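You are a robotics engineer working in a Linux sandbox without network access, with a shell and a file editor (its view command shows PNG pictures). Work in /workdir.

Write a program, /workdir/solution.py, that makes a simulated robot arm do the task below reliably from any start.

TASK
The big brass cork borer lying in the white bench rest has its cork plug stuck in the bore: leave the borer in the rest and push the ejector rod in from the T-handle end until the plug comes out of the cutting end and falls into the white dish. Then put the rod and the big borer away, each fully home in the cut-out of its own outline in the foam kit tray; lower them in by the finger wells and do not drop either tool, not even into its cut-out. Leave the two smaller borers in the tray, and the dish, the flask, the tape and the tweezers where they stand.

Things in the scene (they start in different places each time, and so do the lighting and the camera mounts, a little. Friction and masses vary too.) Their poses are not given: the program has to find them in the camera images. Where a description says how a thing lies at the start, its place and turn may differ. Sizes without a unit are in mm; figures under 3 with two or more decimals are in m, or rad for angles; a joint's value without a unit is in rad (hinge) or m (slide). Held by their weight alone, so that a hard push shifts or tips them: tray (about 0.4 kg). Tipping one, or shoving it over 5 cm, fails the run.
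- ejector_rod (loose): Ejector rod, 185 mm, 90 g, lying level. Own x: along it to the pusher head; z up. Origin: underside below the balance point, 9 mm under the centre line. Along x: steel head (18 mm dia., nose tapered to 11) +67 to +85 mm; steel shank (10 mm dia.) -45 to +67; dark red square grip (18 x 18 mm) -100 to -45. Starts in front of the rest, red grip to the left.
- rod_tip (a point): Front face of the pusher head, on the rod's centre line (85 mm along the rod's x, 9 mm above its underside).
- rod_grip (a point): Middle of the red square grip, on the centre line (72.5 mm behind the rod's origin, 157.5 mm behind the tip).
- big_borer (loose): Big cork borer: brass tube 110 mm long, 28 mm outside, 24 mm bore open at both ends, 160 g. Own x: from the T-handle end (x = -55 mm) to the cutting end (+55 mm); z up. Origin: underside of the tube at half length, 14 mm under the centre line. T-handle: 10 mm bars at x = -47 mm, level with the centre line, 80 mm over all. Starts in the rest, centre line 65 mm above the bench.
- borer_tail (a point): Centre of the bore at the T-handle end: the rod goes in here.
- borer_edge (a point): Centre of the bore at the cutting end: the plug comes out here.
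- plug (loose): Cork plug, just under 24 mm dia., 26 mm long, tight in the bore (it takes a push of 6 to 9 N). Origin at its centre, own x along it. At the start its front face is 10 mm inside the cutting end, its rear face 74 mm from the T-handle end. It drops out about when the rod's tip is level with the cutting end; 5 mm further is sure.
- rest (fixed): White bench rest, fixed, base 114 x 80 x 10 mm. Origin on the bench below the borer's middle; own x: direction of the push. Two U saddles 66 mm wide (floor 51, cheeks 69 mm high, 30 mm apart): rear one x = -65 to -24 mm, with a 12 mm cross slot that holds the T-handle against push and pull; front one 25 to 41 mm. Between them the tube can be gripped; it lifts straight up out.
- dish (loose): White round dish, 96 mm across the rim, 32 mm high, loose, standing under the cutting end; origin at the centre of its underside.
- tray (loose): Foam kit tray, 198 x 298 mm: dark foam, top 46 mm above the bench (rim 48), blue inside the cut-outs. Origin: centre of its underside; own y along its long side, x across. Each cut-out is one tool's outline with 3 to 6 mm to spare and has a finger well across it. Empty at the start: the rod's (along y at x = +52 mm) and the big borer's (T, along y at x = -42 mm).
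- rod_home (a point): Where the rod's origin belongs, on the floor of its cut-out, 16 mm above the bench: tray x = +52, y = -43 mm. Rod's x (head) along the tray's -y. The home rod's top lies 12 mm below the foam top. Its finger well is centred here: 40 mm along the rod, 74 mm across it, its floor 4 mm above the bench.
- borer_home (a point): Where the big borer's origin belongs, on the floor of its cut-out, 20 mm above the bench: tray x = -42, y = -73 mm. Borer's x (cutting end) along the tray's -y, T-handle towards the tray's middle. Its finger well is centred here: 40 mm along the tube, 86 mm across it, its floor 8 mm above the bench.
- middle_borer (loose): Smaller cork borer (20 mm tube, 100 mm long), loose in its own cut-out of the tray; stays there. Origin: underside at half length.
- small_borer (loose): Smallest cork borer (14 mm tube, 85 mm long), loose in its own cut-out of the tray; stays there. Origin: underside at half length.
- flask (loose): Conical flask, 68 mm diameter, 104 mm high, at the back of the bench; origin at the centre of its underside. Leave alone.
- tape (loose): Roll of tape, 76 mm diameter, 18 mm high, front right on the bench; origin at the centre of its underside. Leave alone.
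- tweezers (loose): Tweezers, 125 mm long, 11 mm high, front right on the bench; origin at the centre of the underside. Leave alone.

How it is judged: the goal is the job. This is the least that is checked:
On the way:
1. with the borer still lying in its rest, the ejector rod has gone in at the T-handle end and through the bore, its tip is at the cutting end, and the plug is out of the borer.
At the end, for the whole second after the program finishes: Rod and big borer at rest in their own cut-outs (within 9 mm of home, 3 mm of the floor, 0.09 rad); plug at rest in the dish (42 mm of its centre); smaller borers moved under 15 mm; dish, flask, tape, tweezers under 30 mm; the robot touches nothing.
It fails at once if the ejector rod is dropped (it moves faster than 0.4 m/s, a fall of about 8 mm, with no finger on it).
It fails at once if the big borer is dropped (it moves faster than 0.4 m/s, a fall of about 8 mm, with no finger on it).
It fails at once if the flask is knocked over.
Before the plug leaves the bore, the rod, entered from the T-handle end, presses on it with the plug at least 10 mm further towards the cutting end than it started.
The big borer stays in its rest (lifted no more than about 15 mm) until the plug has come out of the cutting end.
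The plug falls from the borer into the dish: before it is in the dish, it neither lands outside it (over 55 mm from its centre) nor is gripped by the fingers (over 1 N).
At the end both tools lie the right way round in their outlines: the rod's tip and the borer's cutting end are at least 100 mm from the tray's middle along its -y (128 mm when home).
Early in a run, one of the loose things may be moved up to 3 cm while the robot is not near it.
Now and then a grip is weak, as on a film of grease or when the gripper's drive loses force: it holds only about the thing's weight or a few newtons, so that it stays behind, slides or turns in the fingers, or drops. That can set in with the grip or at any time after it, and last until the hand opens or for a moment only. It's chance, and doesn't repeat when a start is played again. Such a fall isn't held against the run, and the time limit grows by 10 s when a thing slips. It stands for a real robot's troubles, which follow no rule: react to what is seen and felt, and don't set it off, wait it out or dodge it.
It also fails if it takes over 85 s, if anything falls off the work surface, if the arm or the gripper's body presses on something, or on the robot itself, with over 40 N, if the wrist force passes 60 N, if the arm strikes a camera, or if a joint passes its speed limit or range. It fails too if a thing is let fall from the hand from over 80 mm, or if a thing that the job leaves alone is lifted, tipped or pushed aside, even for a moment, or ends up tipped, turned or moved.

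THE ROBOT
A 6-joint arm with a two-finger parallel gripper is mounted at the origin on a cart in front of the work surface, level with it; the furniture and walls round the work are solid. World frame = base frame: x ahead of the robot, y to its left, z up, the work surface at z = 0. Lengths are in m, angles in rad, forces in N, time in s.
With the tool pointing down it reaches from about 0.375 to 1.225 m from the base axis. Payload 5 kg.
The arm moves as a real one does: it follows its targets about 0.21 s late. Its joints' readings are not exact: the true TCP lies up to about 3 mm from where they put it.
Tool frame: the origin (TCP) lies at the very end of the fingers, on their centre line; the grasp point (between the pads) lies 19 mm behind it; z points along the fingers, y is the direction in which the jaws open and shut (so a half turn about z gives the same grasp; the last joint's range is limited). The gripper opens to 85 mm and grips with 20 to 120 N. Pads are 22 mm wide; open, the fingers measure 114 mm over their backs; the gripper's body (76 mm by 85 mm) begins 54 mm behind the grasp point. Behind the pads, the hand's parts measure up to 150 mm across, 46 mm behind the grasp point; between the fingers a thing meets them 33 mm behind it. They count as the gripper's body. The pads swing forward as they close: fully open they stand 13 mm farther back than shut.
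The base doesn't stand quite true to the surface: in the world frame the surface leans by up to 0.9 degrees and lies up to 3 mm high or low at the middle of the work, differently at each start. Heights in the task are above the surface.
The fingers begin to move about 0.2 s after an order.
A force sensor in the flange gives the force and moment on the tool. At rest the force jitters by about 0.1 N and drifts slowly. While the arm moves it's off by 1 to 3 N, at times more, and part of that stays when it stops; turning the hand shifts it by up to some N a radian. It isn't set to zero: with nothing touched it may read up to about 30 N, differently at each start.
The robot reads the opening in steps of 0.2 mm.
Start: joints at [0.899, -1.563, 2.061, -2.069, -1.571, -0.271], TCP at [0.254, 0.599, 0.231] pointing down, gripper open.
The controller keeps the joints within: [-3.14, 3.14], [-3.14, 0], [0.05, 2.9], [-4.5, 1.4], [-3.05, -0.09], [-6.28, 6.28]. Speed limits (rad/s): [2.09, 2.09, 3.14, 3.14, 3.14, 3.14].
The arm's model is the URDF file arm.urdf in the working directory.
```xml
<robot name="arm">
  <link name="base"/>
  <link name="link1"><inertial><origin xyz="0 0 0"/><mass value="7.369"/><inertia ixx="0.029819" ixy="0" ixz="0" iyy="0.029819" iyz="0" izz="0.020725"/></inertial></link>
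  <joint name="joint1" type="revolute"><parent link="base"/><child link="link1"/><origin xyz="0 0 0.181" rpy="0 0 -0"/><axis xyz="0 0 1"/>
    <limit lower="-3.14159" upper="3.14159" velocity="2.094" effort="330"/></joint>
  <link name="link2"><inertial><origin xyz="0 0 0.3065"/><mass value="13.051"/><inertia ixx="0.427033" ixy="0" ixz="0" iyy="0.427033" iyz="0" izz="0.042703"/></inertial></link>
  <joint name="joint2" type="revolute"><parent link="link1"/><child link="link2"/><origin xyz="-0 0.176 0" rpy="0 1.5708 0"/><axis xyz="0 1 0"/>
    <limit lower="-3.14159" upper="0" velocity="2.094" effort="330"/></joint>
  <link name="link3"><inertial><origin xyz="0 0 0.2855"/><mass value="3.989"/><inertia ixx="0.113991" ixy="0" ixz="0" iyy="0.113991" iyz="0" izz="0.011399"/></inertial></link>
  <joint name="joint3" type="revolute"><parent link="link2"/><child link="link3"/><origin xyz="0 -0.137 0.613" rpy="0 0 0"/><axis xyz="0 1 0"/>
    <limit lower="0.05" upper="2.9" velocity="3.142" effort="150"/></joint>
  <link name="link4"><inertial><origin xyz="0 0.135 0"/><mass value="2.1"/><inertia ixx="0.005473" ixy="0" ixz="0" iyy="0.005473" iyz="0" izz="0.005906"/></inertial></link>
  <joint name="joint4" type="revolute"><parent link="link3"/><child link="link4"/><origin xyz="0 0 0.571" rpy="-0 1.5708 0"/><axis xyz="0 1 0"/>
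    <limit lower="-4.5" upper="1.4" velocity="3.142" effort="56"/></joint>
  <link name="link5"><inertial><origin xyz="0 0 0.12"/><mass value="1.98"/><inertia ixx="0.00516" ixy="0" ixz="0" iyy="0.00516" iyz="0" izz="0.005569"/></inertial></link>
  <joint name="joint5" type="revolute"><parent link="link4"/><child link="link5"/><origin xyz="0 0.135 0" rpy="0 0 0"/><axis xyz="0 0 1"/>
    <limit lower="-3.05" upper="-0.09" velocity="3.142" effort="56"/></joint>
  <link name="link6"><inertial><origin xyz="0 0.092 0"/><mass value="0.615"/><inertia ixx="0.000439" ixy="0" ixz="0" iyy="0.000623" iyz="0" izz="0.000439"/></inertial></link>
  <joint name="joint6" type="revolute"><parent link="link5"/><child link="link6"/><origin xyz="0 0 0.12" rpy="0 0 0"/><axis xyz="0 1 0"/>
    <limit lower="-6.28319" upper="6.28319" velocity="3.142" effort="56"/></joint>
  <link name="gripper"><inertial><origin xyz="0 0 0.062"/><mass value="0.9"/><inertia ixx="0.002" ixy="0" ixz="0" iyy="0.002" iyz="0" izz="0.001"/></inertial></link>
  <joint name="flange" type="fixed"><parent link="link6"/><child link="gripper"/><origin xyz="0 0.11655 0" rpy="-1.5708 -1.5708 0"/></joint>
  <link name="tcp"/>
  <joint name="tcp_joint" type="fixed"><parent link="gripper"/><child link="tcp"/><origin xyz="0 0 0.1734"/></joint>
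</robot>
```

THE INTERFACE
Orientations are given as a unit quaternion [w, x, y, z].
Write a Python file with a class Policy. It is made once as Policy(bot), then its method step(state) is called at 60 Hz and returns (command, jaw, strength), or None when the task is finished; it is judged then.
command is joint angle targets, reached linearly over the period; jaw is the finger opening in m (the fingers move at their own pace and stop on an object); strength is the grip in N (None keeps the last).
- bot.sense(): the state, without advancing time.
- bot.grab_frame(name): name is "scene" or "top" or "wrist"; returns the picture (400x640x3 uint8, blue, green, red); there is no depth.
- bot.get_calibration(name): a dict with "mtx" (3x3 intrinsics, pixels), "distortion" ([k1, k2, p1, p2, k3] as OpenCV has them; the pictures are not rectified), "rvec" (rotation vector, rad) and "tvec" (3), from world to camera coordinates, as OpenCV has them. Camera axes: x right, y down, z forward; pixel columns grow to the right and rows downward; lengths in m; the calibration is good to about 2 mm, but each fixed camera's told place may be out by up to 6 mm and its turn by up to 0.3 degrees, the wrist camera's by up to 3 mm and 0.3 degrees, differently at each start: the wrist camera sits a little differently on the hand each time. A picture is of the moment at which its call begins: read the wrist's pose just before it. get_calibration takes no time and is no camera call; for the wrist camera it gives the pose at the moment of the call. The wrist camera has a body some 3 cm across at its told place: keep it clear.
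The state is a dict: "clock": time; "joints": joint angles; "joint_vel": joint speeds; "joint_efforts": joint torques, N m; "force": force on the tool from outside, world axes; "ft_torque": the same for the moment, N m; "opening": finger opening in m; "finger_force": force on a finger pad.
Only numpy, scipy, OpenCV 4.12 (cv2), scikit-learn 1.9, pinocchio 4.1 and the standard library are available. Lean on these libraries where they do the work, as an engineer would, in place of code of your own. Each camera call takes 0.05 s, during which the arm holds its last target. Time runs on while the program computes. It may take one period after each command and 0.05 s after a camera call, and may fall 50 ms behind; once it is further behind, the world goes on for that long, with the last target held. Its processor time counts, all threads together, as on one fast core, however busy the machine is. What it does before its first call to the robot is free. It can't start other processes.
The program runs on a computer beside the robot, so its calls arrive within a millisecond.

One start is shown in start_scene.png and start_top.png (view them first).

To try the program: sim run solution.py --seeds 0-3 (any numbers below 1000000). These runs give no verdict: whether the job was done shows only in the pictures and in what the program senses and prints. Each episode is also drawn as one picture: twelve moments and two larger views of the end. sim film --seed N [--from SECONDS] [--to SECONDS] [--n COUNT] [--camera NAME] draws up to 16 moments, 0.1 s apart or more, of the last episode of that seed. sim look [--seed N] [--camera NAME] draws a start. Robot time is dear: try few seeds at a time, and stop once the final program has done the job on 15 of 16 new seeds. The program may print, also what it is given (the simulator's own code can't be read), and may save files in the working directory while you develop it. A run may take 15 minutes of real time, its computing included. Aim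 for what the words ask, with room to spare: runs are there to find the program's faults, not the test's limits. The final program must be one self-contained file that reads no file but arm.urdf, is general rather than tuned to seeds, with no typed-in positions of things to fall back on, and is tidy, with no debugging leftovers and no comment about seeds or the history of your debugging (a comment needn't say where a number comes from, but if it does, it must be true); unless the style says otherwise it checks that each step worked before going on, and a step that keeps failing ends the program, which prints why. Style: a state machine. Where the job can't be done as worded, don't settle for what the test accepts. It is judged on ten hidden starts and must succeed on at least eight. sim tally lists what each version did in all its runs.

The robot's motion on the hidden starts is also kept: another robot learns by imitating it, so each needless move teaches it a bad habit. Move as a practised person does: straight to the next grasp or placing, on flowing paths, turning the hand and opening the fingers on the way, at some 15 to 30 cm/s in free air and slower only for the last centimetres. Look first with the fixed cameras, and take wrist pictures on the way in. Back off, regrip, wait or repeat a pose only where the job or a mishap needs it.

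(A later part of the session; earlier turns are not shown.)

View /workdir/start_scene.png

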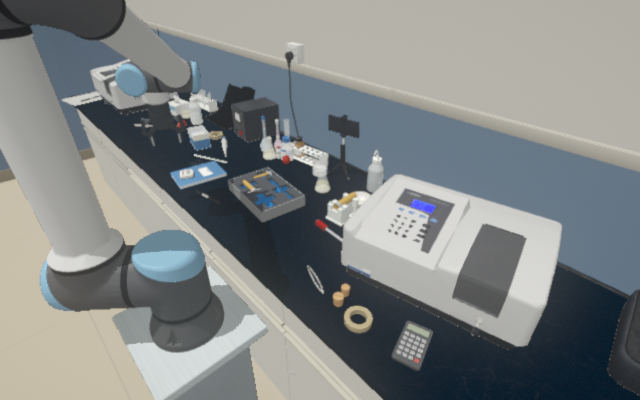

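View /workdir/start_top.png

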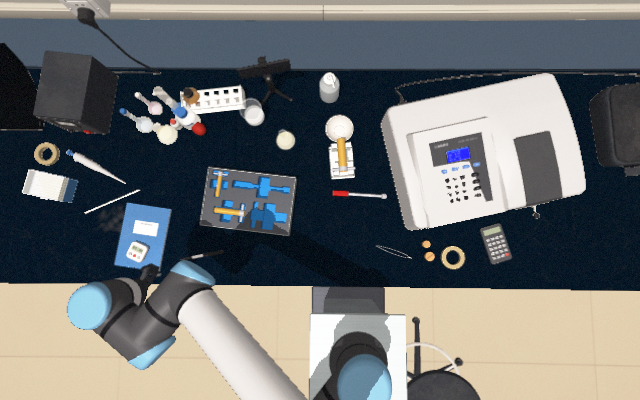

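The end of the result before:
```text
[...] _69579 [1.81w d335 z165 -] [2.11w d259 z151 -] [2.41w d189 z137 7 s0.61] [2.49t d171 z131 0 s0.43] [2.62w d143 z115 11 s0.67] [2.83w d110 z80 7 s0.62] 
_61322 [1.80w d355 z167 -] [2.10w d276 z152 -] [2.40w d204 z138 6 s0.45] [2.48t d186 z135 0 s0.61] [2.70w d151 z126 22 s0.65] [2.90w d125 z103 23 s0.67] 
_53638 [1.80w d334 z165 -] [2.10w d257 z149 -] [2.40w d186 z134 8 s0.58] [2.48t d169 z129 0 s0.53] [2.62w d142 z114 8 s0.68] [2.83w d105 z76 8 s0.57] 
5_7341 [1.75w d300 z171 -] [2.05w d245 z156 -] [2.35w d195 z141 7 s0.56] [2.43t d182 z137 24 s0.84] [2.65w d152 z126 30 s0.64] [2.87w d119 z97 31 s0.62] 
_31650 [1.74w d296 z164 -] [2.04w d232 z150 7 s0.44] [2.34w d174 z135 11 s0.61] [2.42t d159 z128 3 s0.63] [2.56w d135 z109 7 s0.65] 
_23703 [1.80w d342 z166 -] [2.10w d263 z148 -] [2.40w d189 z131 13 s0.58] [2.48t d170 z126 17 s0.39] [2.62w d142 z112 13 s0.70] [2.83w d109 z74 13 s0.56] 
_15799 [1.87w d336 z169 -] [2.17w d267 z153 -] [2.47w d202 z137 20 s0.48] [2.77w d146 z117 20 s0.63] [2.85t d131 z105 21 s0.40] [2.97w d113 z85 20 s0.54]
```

```bash
cd /workdir && python - <<E
from dev.maha import *
L,P=load('84734');sheet(P,2.0,3.9,cols=3,k=1)
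for p in P:
    if 1.5<p[1]['clock']<3.9:print(p[1]['clock'],scene(p).mean[14:17]*1e3,arm.forward(p[1]['joints'])[:3,3]*1e3)
trace(L,2.0,3.5,5)
E
```

View /workdir/pics/m.png

```text
1.5833 [  423.28   151.29 -1304.66] [346.04 377.13 166.18]
1.8 [  423.49   151.63 -1303.84] [364.1  330.9  153.16]
1.8833 [  423.61   150.33 -1302.87] [370.28 311.31 148.46]
2.1 [  423.62   150.35 -1302.86] [387.91 264.54 135.15]
2.3 [  423.67   150.01 -1301.41] [401.65 230.56 111.98]
2.5167 [  423.72   149.9  -1301.1 ] [405.19 220.65  72.96]
3.5 [  410.8    159.2  -1301.39] [392.   229.18   1.24]
3.8667 [  410.8    159.2  -1301.39] [391.42 229.06  15.07]
2.00 pick [379.4 285.8 141.7] -0.88 v233 [0. 0. 0.] [0. 0. 0.] 29.1 0
2.08 pick [386.5 268.1 136.3] -0.99 v240 [ 2.5 -0.8  2.1] [ 0.02 -0.02  0.07] 29.1 0
2.22 pick [397.1 241.9 123.9] -1.16 v211 [ 1.4 -0.9  0.1] [-0.05 -0.02  0.11] 29.1 0
2.30 pick [401.7 230.6 112. ] -1.24 v202 [ 1.4 -3.8 -0.2] [-0.03 -0.06  0.1 ] 29.1 0
2.43 pick [404.7 222.   88. ] -1.29 v183 [-0.4 -2.2 -1.6] [ 0.04 -0.02  0.14] 29.1 0
2.52 pick [405.2 220.6  73. ] -1.30 v181 [ 0.1 -3.1  1.2] [ 0.13 -0.03  0.11] 29.1 0
2.65 pick [405.  220.2  49.4] -1.30 v160 [ 0.1 -0.5 -0.2] [ 0.1  -0.05  0.13] 29.1 0
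2.73 pick [402.3 222.   37.6] -1.30 v141 [ 0.8 -1.  -0.2] [ 0.03 -0.08  0.18] 29.1 0
2.82 pick [396.8 225.7  28.8] -1.30 v116 [-0.2 -0.8 -1. ] [0.2  0.12 0.14] 29.1 0
2.90 pick [393.3 228.1  22. ] -1.30 v84 [-0.2 -1.2  0.5] [0.2  0.11 0.14] 29.1 0
2.98 pick [392.2 228.8  15.4] -1.30 v80 [-0.3 -1.3  0.4] [0.15 0.03 0.14] 29.1 0
3.07 pick [391.8 229.    9.1] -1.30 v69 [-0.1 -1.2  0.4] [0.15 0.   0.16] 29.1 0
3.15 pick [391.6 229.1   4.4] -1.30 v43 [-0.7 -1.1 -0.3] [0.14 0.01 0.13] 29.1 0
3.23 pick [391.5 229.1   2. ] -1.30 v19 [-0.4 -1.1 -0.2] [ 0.13 -0.03  0.14] 29.1 0
3.32 pick [391.5 229.1   1.2] -1.30 v6 [-0.3 -0.9  0.7] [ 0.13 -0.02  0.16] 29.1 0
3.40 pick [391.5 229.1   1. ] -1.30 v1 [-0.4 -0.9  0.5] [ 0.14 -0.02  0.14] 23.0 0
3.48 pick [392.  229.2   1.3] -1.30 v1 [-2.7 -0.9  9.3] [0.13 0.61 0.12] 15.7 88
```

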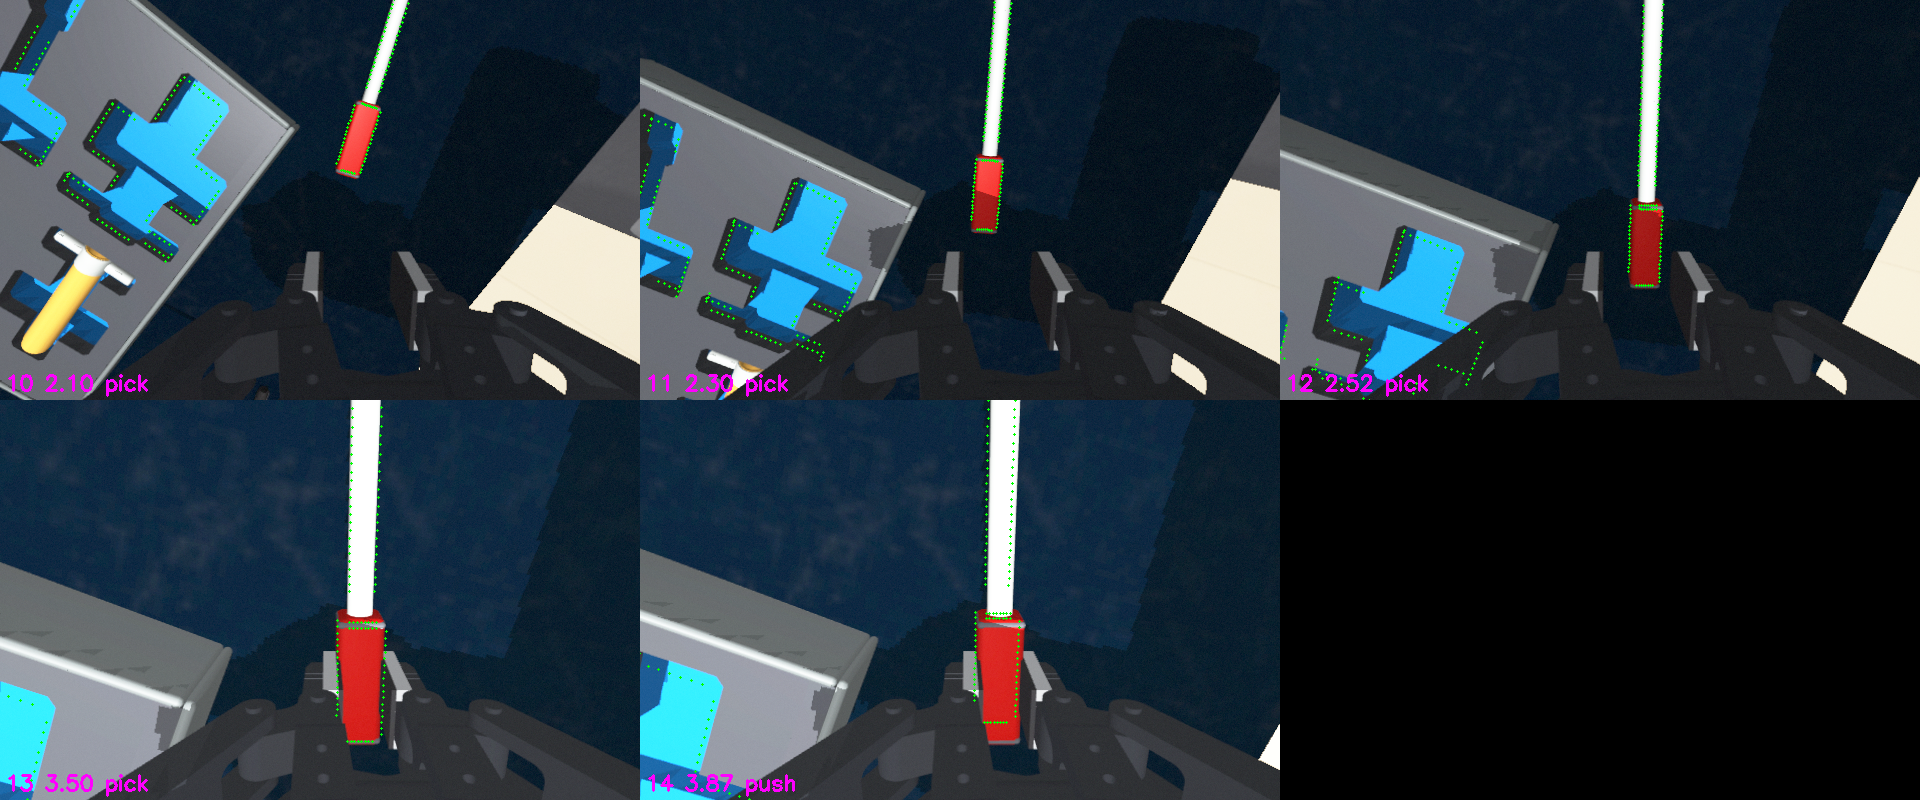

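```bash
cd /workdir && python - <<'E'
s=open('solution.py').read()
def rep(a,b):
    global s
    assert s.count(a)==1,a;s=s.replace(a,b)
rep('''        def look(view):
            if grasp.tool is BORER:
                self.scene.refine''','''        seen_from = np.inf

        def look(view):
            nonlocal seen_from
            seen_from = (view.hand - self.scene.pose(grasp.tool))[2, 3]
            if grasp.tool is BORER:
                self.scene.refine''')
rep('''            if self.scene.sure(grasp.tool) and self.rest is not None:
                break
''','''            if seen_from < LAST_LOOK and self.scene.sure(grasp.tool) and self.rest is not None:
                break
''')
rep('''LOOK_HEIGHT = 0.20
''','''LOOK_HEIGHT = 0.20
LAST_LOOK = 0.085          # a tool may be moved until the hand is near, so look from below this
''')
open('solution.py','w').write(s)
E
sim run dev/dbg.py --seeds 204,206,14,208 | grep -v drawn
```

```text
seed 204: ran (25.51 s, 0.17 s of it while the program computed)
  peaks (forces smoothed over 0.04 s; joint_speed as a share of its limit): {'wrist_N': 15.0, 'joint_speed': 0.6}
  printed:
    0.00 survey rod sc 
    /workdir/data/run_1799223704_85264
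    0.29 pick rod sc 
      grasp [534.77  58.6    5.42] [-1.52  0.01 -0.11] bench 1.8
    4.12 push rod sc [ 0.18  0.89 -1.47  2.6  -0.28  0.61  2.14  4.67  2.77]
      rest [648.91  34.11  52.41] -93.23190538760701 top [-0.51  2.12 -2.55 -2.71 -2.74 -0.8  -0.51]
    8.89 withdraw rod sc 
    9.93 set_down rod sc 
      touch dz 0.20
    12.34 pick rod sc 
      grasp [521.63 -16.33   2.27] [-1.32  0.01  0.  ] bench 1.3
    13.64 stow rod sc 
      15.76 inhand [ 1.83 -0.01 -0.6  -3.04 -0.86]
      touch dz 0.09
    17.57 pick borer sc 
      borer in rest frame [ 0.55 -0.2   0.24] -0.8774435298457535
      grasp [646.46  34.13  54.65] [-0.09  0.    0.  ] bench 1.6
    19.93 stow borer sc 
      touch dz -0.10
    Done at 24.2 s: plug in the dish, rod and borer home.
seed 206: ran (26.0 s, 0.12 s of it while the program computed)
  peaks (forces smoothed over 0.04 s; joint_speed as a share of its limit): {'wrist_N': 14.68, 'joint_speed': 0.55}
  printed:
    0.00 survey rod sc 
    /workdir/data/run_1799223704_25240
    0.23 pick rod sc 
      grasp [459.11 125.34  -1.02] [-1.12 -0.   -0.01] bench -2.5
    3.77 push rod sc [-0.23  2.03 -0.87 -0.8  -0.69  0.15 -2.01 -0.05 -5.26]
      rest [613.69 157.66  49.33] 365.8866939830815 top [-1.42 -0.77  0.02  0.06 -1.22 -0.52  6.58]
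    8.75 withdraw rod sc 
    9.78 set_down rod sc 
      touch dz 0.80
    12.30 pick rod sc 
      grasp [490.94  60.61  -2.82] [-1.12  0.   -0.  ] bench -3.7
    13.57 stow rod sc 
      touch dz -1.10
    17.52 pick borer sc 
      borer in rest frame [ 0.68 -1.22 -0.21] 4.317391528490651
      grasp [611.96 155.68  51.11] [ 0.37 -0.   -0.01] bench -2.0
    20.17 stow borer sc 
      touch dz -0.54
    Done at 24.7 s: plug in the dish, rod and borer home.
seed 14: ran (26.31 s, 0.14 s of it while the program computed)
  peaks (forces smoothed over 0.04 s; joint_speed as a share of its limit): {'wrist_N': 13.11, 'joint_speed': 0.61}
  printed:
    0.00 survey rod sc 
    /workdir/data/run_1799223706_33234
    0.26 pick rod sc 
      grasp [570.92 121.04   0.74] [-1.55 -0.01 -0.  ] bench -0.8
    3.83 push rod sc [-1.36 -0.73 -0.22  0.35  0.25  0.26 -1.04 -5.26 -0.73]
      rest [676.49   2.4   50.93] 44.04385921787977 top [ 1.99 -0.33  0.63  0.54  2.18  0.47  1.81]
    8.79 withdraw rod sc 
    9.82 set_down rod sc 
      touch dz -0.02
    12.38 pick rod sc 
      grasp [551.44  45.52   0.42] [-1.3  -0.01  0.  ] bench -0.6
    13.68 stow rod sc 
      touch dz -0.85
    17.76 pick borer sc 
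      borer in rest frame [-0.33 -1.18  1.45] -2.804395590877495
      grasp [673.2    1.11  54.39] [ 0.04 -0.01 -0.  ] bench 1.3
    20.41 stow borer sc 
      22.29 inhand None
      touch dz -0.08
    Done at 25.0 s: plug in the dish, rod and borer home.
seed 208: ran (24.29 s, 0.09 s of it while the program computed)
  peaks (forces smoothed over 0.04 s; joint_speed as a share of its limit): {'wrist_N': 14.16, 'joint_speed': 0.68}
  printed:
    0.00 survey rod sc 
    /workdir/data/run_1799223706_9475
    0.21 pick rod sc 
      grasp [429.87 227.36   4.12] [-0.93  0.    0.01] bench 2.7
    3.29 push rod sc [-1.59  1.04  1.77  0.42 -1.58 -0.7   1.63  2.99  7.94]
      rest [667.08  59.49  51.27] 234.3833888076796 top [ 0.63  0.08 -3.36 -0.77 -0.24  1.01  0.98]
    7.97 withdraw rod sc 
    9.01 set_down rod sc 
      touch dz 0.55
    11.32 pick rod sc 
      grasp [473.07 169.06   3.13] [-0.94  0.    0.01] bench 2.1
    12.64 stow rod sc 
      touch dz 0.43
    16.21 pick borer sc 
      borer in rest frame [1.43 0.14 0.05] -2.538316226978955
      grasp [665.54  59.26  53.33] [0.23 0.   0.01] bench 0.3
    18.69 stow borer sc 
      20.59 inhand [ -0.02   0.1    0.58 -22.01  -0.18]
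      20.79 inhand [ -0.05   0.06   0.18 -22.23   0.32]
      touch dz -0.06
    Done at 23.0 s: plug in the dish, rod and borer home.
4 run
```

```bash
cd /workdir && python - <<E
from dev.replay import *
for n in ('85264','25240','33234','_9475'):
    L,P=load(n);l=[x[0] for x in L if 1.8<x[0]['clock']<3.9]
    print(n,[(round(p[1]['clock'],2),round(arm.forward(p[1]['joints'])[2,3]*1e3)) for p in P if 2<p[1]['clock']<3.5]);print('  v',[int(np.linalg.norm(arm.forward(s['joints']+1e-3*s['joint_vel'])[:3,3]-arm.forward(s['joints'])[:3,3])*1e6) for s in l[::5]]);peaks(L)
E
md5sum solution.py; sim run solution.py --seeds 300-303 && python -m dev.ends 300 301 302 303
```

View /workdir/pics/m.png

```text
85264 [(2.11, 154), (2.41, 139), (2.49, 134), (2.71, 124), (2.91, 101), (3.08, 72)]
  v [280, 275, 280, 279, 275, 279, 278, 232, 160, 117, 164, 209, 166, 124, 85, 66, 75, 77, 64, 37, 13]
peaks [(4.03, 'pick', 30), (12.09, 'set_down', 16), (19.82, 'pick', 24), (23.09, 'stow', 12)]
25240 [(2.05, 142), (2.13, 137), (2.35, 124), (2.55, 99), (2.72, 70)]
  v [276, 271, 250, 260, 244, 198, 150, 176, 203, 171, 128, 86, 72, 77, 75, 57, 32, 9, 2, 1, 0, 9]
peaks [(3.67, 'pick', 34), (20.07, 'pick', 25), (23.57, 'stow', 12)]
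33234 [(2.11, 145), (2.41, 127), (2.49, 118), (2.62, 97), (2.77, 70)]
  v [279, 275, 278, 280, 277, 278, 260, 197, 197, 189, 136, 92, 71, 76, 76, 65, 37, 13, 4, 1, 0]
peaks [(3.73, 'pick', 26), (12.12, 'set_down', 16), (16.99, 'stow', 10), (20.31, 'pick', 24), (23.86, 'stow', 12)]
_9475 [(2.14, 91), (2.24, 73), (3.24, 4)]
  v [275, 227, 179, 179, 165, 122, 82, 69, 76, 75, 60, 31, 10, 2, 3, 1, 9, 47, 99, 137, 135, 107]
peaks [(3.19, 'pick', 32), (18.59, 'pick', 24), (21.88, 'stow', 12)]
068c90df510b7d28618c2a45814e7290  solution.py
seed 300: ran (28.36 s, 0.21 s of it while the program computed)
  peaks (forces smoothed over 0.04 s; joint_speed as a share of its limit): {'wrist_N': 13.4, 'joint_speed': 0.67}
  printed:
    13.3 s, STOW: the rod has left the fingers
    Done at 27.1 s: plug in the dish, rod and borer home.
seed 301: ran (53.71 s, 0.19 s of it while the program computed)
  peaks (forces smoothed over 0.04 s; joint_speed as a share of its limit): {'wrist_N': 36.4, 'joint_speed': 0.49}
  printed:
    15.8 s, STOW: the rod has moved in the fingers
    21.6 s, STOW: the rod has left the fingers
    26.6 s, STOW: the rod has moved in the fingers
    33.7 s, STOW: the rod has moved in the fingers
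    40.8 s, STOW: the rod has moved in the fingers
    47.9 s, STOW: the rod has moved in the fingers
    Gave up in PICK with the rod: it keeps failing (last trouble: the rod has moved in the fingers)
seed 302: ran (26.43 s, 0.22 s of it while the program computed)
  peaks (forces smoothed over 0.04 s; joint_speed as a share of its limit): {'wrist_N': 11.97, 'joint_speed': 0.6}
  printed:
    Done at 25.1 s: plug in the dish, rod and borer home.
seed 303: ran (25.92 s, 0.17 s of it while the program computed)
  peaks (forces smoothed over 0.04 s; joint_speed as a share of its limit): {'wrist_N': 11.33, 'joint_speed': 0.69}
  printed:
    Done at 24.6 s: plug in the dish, rod and borer home.
seed 300 drawn, picture: /workdir/pics/film_66_300.png
seed 301 drawn, picture: /workdir/pics/film_66_301.png
seed 302 drawn, picture: /workdir/pics/film_66_302.png
seed 303 drawn, picture: /workdir/pics/film_66_303.png
4 run
```

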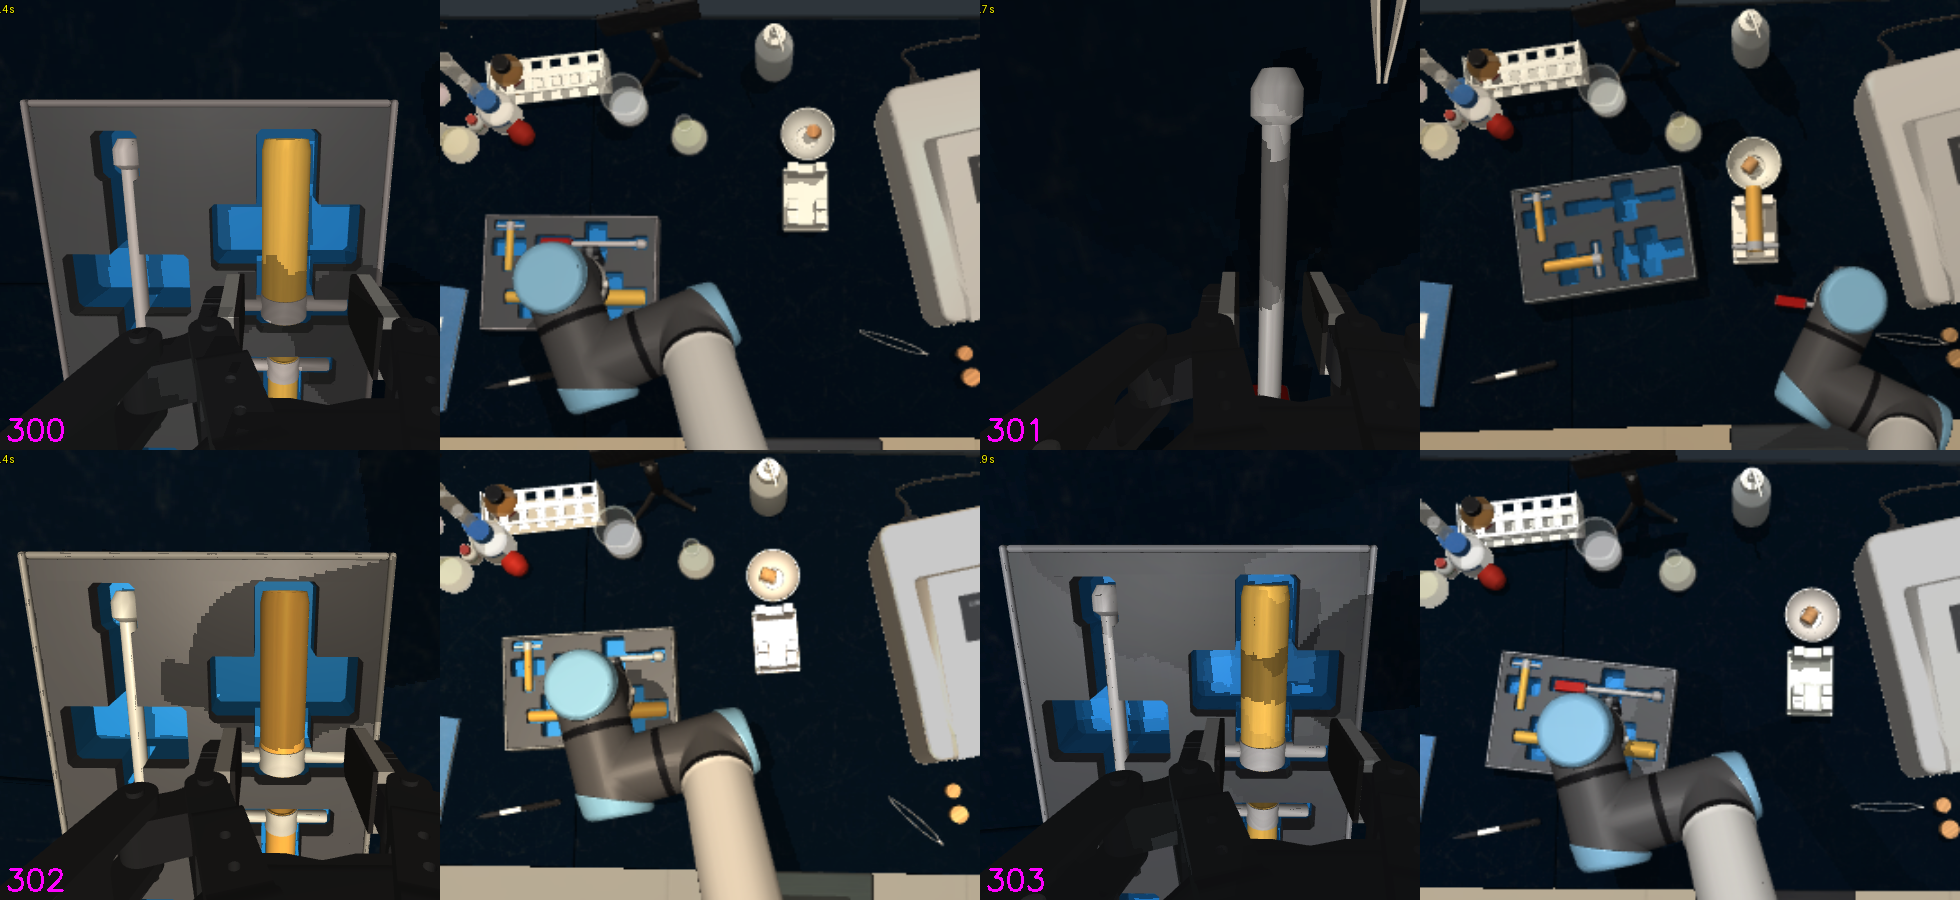

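```bash
cd /workdir && sim film --seed 301 --from 14.6 --to 22.1 --n 16 --camera wrist; sim film --seed 300 --from 12.5 --to 14 --n 8 --camera wrist; sim run dev/dbg.py --seeds 301 | grep -v drawn
```

```text
picture: /workdir/pics/part_1_301.png
picture: /workdir/pics/part_2_300.png
seed 301: stopped at 46.64 s: the program stopped with an error, or used up its computing time (46.64 s, 0.16 s of it while the program computed)
  peaks (forces smoothed over 0.04 s; joint_speed as a share of its limit): {'wrist_N': 15.73, 'joint_speed': 0.49}
  printed:
    Traceback (most recent call last):
      File "/workdir/dev/dbg.py", line 41, in step
        r=super().step(st)
      File "/workdir/solution.py", line 748, in step
        next(self.routine)
        ~~~~^^^^^^^^^^^^^^
      File "/workdir/solution.py", line 768, in run
        state = yield from handlers[state]()
                ^^^^^^^^^^^^^^^^^^^^^^^^^^^^
      File "/workdir/dev/dbg.py", line 12, in g
        return (yield from f())
                ^^^^^^^^^^^^^^
      File "/workdir/solution.py", line 898, in stow
        yield from self.move(lambda: home(carry - home()[2, 3]), FAST, ramp=0.4, overlap=0.35, look=look)
      File "/workdir/solution.py", line 1373, in move
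        view = yield from self.glance()
               ^^^^^^^^^^^^^^^^^^^^^^^^
      File "/workdir/solution.py", line 1226, in glance
        return self.picture(camera)
               ~~~~~~~~~~~~^^^^^^^^
      File "/workdir/dev/dbg.py", line 20, in picture
        s.pics.append((c,st,cal,v.image,s.cur,s.scene.mean.copy(),s.scene.middle.copy(),s.held));s.dump();return v
                                                                                                 ~~~~~~^^
      File "/workdir/dev/dbg.py", line 16, in dump
        with open(s.name,'ab') as f: pickle.dump((s.log,s.pics),f)
                                     ~~~~~~~~~~~^^^^^^^^^^^^^^^^^^
    OSError: [Errno 27] File too large
    0.00 survey rod sc 
    /workdir/data/run_1799224315_43960
    0.19 pick rod sc 
      grasp [447.68  44.45  -0.12] [-1.73  0.01  0.02] bench -1.6
    4.06 push rod sc [ 0.11 -0.16 -1.37  0.95 -0.43 -0.3  -2.44 10.62 20.59]
      rest [588.65 104.69  47.14] 8.548733603202958 top [-2.97 -1.13 -0.4   1.   -3.51  0.33  0.86]
    9.11 withdraw rod sc 
    10.14 set_down rod sc 
      touch dz 0.19
    12.96 pick rod sc 
      grasp [436.25 -27.02  -1.49] [-1.73  0.01  0.02] bench -2.5
    14.24 stow rod sc 
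      14.41 weak True 20.4
      14.61 inhand [ -0.51   0.45  -5.35 -45.06  -1.61]
    14.6 s, STOW: the rod has left the fingers
    14.93 find rod sc 
      14.94 weak False 0.0
    16.06 pick rod sc 
      grasp [436.01 -28.73  -1.5 ] [-1.73  0.01  0.02] bench -2.5
    17.96 stow rod sc 
      18.34 inhand [ -0.03   0.09  -0.28 -26.74  -0.21]
      18.64 inhand [ -0.04   0.07  -0.55 -20.45  -0.75]
      19.54 inhand None
      19.56 weak True 6.1
      19.62 inhand None
    19.6 s, STOW: the rod has moved in the fingers
      19.64 weak False 42.3
      19.98 inhand None
      19.98 inhand None
    19.98 set_down rod sc 
      20.04 inhand None
      20.04 inhand None
      touch dz 2.58
    23.82 pick rod sc 
      grasp [436.32 -27.22  -0.89] [-1.73  0.01  0.02] bench -1.9
    24.73 stow rod sc 
      25.11 inhand [  0.01   0.13  -1.44 -43.21  -2.09]
      25.41 inhand [ -0.01   0.11  -1.79 -36.92  -2.53]
      25.71 inhand [ -0.05   0.1   -1.79 -29.6   -2.57]
      26.01 inhand [ -0.09   0.06  -1.33 -30.77  -1.22]
      26.31 inhand None
      26.39 inhand None
    26.4 s, STOW: the rod has moved in the fingers
      26.74 inhand None
      26.74 inhand None
    26.74 set_down rod sc 
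      26.81 inhand None
      26.81 inhand None
      touch dz 0.03
    30.93 pick rod sc 
      grasp [436.18 -27.13  -0.5 ] [-1.73  0.01  0.02] bench -1.5
    31.84 stow rod sc 
      32.21 inhand [  0.02   0.07  -0.54 -21.91  -0.51]
      33.41 inhand None
      33.49 inhand None
    33.5 s, STOW: the rod has moved in the fingers
      33.84 inhand None
      33.84 inhand None
    33.84 set_down rod sc 
      33.91 inhand None
      33.91 inhand None
      touch dz 0.03
    38.01 pick rod sc 
      grasp [436.21 -27.2   -0.21] [-1.73  0.01  0.02] bench -1.2
    38.91 stow rod sc 
      39.27 inhand [  0.01   0.09  -1.05 -32.29  -1.37]
      39.58 inhand [  0.01   0.07  -1.45 -24.44  -2.04]
      40.48 inhand None
      40.56 inhand None
    40.6 s, STOW: the rod has moved in the fingers
      40.91 inhand None
      40.91 inhand None
    40.91 set_down rod sc 
      40.98 inhand None
      40.98 inhand None
      touch dz 0.03
    45.09 pick rod sc 
      grasp [436.2  -27.16  -0.01] [-1.73  0.01  0.02] bench -1.0
    45.98 stow rod sc 
      46.34 inhand [  0.03   0.11  -1.34 -33.63  -1.58]
1 run
```

View /workdir/pics/part_1_301.png

```bash
cd /workdir && sed -i 's/except EOFError:break/except Exception:break/' dev/rv.py && python - <<E
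from dev.replay import *
L,P=load('43960');sheet(P,17.8,20.1,cols=3,k=1)
trace(L,19.2,19.9,2)
for p in P:
    if p[1]['clock']<4.2:print(p[0],p[1]['clock'],scene(p).mean[6:9]*1e3,scene(p).mean[30])
print(scene(P[-1]).mean[6:9]*1e3)
E
```

View /workdir/pics/m.png

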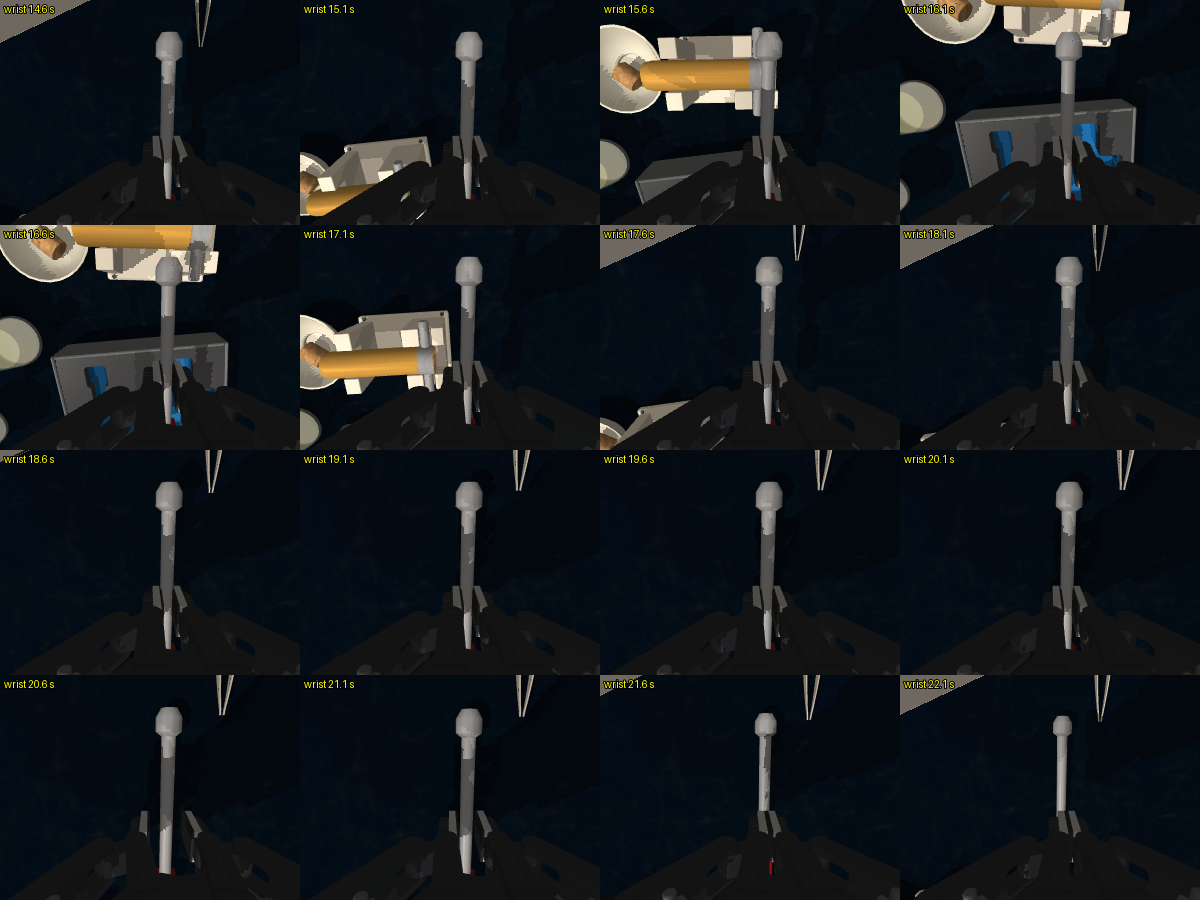

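```text
19.26 stow [514.8 114.   98. ] -1.61 v277 [0. 0. 0.] [0. 0. 0.] 8.2 40
19.29 stow [519.1 122.1  98.1] -1.61 v274 [-0.7 -0.8 -1. ] [-0.18  0.1   0.01] 8.2 40
19.32 stow [523.4 130.2  98. ] -1.60 v277 [ 0.4 -1.1 -2.8] [-0.15  0.15  0.02] 8.2 40
19.36 stow [527.8 138.4  98. ] -1.59 v279 [-0.6  0.3 -2.5] [-0.15  0.1  -0.01] 8.2 40
19.39 stow [532.2 146.6  98. ] -1.59 v280 [ 0.4  1.1 -1.2] [-0.15  0.1   0.01] 8.2 40
19.43 stow [536.7 154.8  98. ] -1.58 v281 [ 0.5 -0.8 -1.5] [-0.13  0.11  0.02] 8.2 40
19.46 stow [541.1 163.   98.1] -1.57 v281 [ 1.9 -1.4 -1.2] [-0.13  0.08 -0.  ] 8.2 40
19.49 stow [545.5 171.3  98.1] -1.57 v281 [ 0.3 -1.8  0.2] [-0.13  0.09 -0.03] 8.2 40
19.57 stow [556.8 192.2  98.1] -1.55 v273 [ 0.6 -1.  -0.1] [-0.11  0.07 -0.02] 9.6 6
19.66 stow [567.7 212.5  98.1] -1.53 v244 [ 2.6  2.4 -0.9] [ 0.52 -0.25 -0.03] 7.9 42
19.69 stow [570.7 218.1  98.1] -1.53 v143 [2.6 2.8 0.2] [ 0.39 -0.24 -0.04] 7.9 42
19.73 stow [572.3 221.5  98.1] -1.53 v81 [ 1.7  1.2 -1.2] [ 0.2  -0.07 -0.01] 7.9 42
19.76 stow [573.  223.5  97.9] -1.53 v46 [ 2.   0.3 -0.4] [ 0.07  0.02 -0.02] 7.9 42
19.79 stow [573.2 224.6  97.8] -1.52 v26 [ 1.5 -0.9 -1. ] [ 0.    0.07 -0.01] 7.9 42
19.82 stow [573.3 225.3  97.6] -1.52 v15 [ 0.9 -0.9 -0.4] [-0.05  0.08 -0.01] 7.9 42
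19.86 stow [573.3 225.7  97.6] -1.52 v7 [ 0.9 -1.3  0. ] [-0.08  0.07 -0.01] 7.9 42
19.89 stow [573.3 225.9  97.5] -1.52 v5 [ 0.7 -1.7  0.2] [-0.1   0.06 -0.02] 7.9 42
top 0.0 [0. 0. 0.] 0.004
wrist 0.05 [0. 0. 0.] 0.004
wrist 0.2083 [0. 0. 0.] 0.004
wrist 0.5083 [0. 0. 0.] 0.004
wrist 0.825 [0. 0. 0.] 0.004
wrist 1.125 [0. 0. 0.] 0.004
wrist 1.425 [0. 0. 0.] 0.004
wrist 1.7417 [0. 0. 0.] 0.004
wrist 2.0417 [-2.07 -3.95  3.96] 0.0029862743887315965
wrist 2.3417 [-2.    0.17 13.81] 0.0032068210788566373
top 2.425 [-2.13  1.2  14.02] 0.0032539288043712147
wrist 2.6417 [-2.2   2.43 14.8 ] 0.0026729992373851403
wrist 2.8417 [-1.25  1.9  19.12] 0.0026941564301739447
wrist 3.0083 [-2.08  7.87 20.02] 0.0008737645202310234
wrist 4.0083 [-2.44 10.62 20.59] 0.0008587950197536511
[-2.06  7.03 21.83]
```

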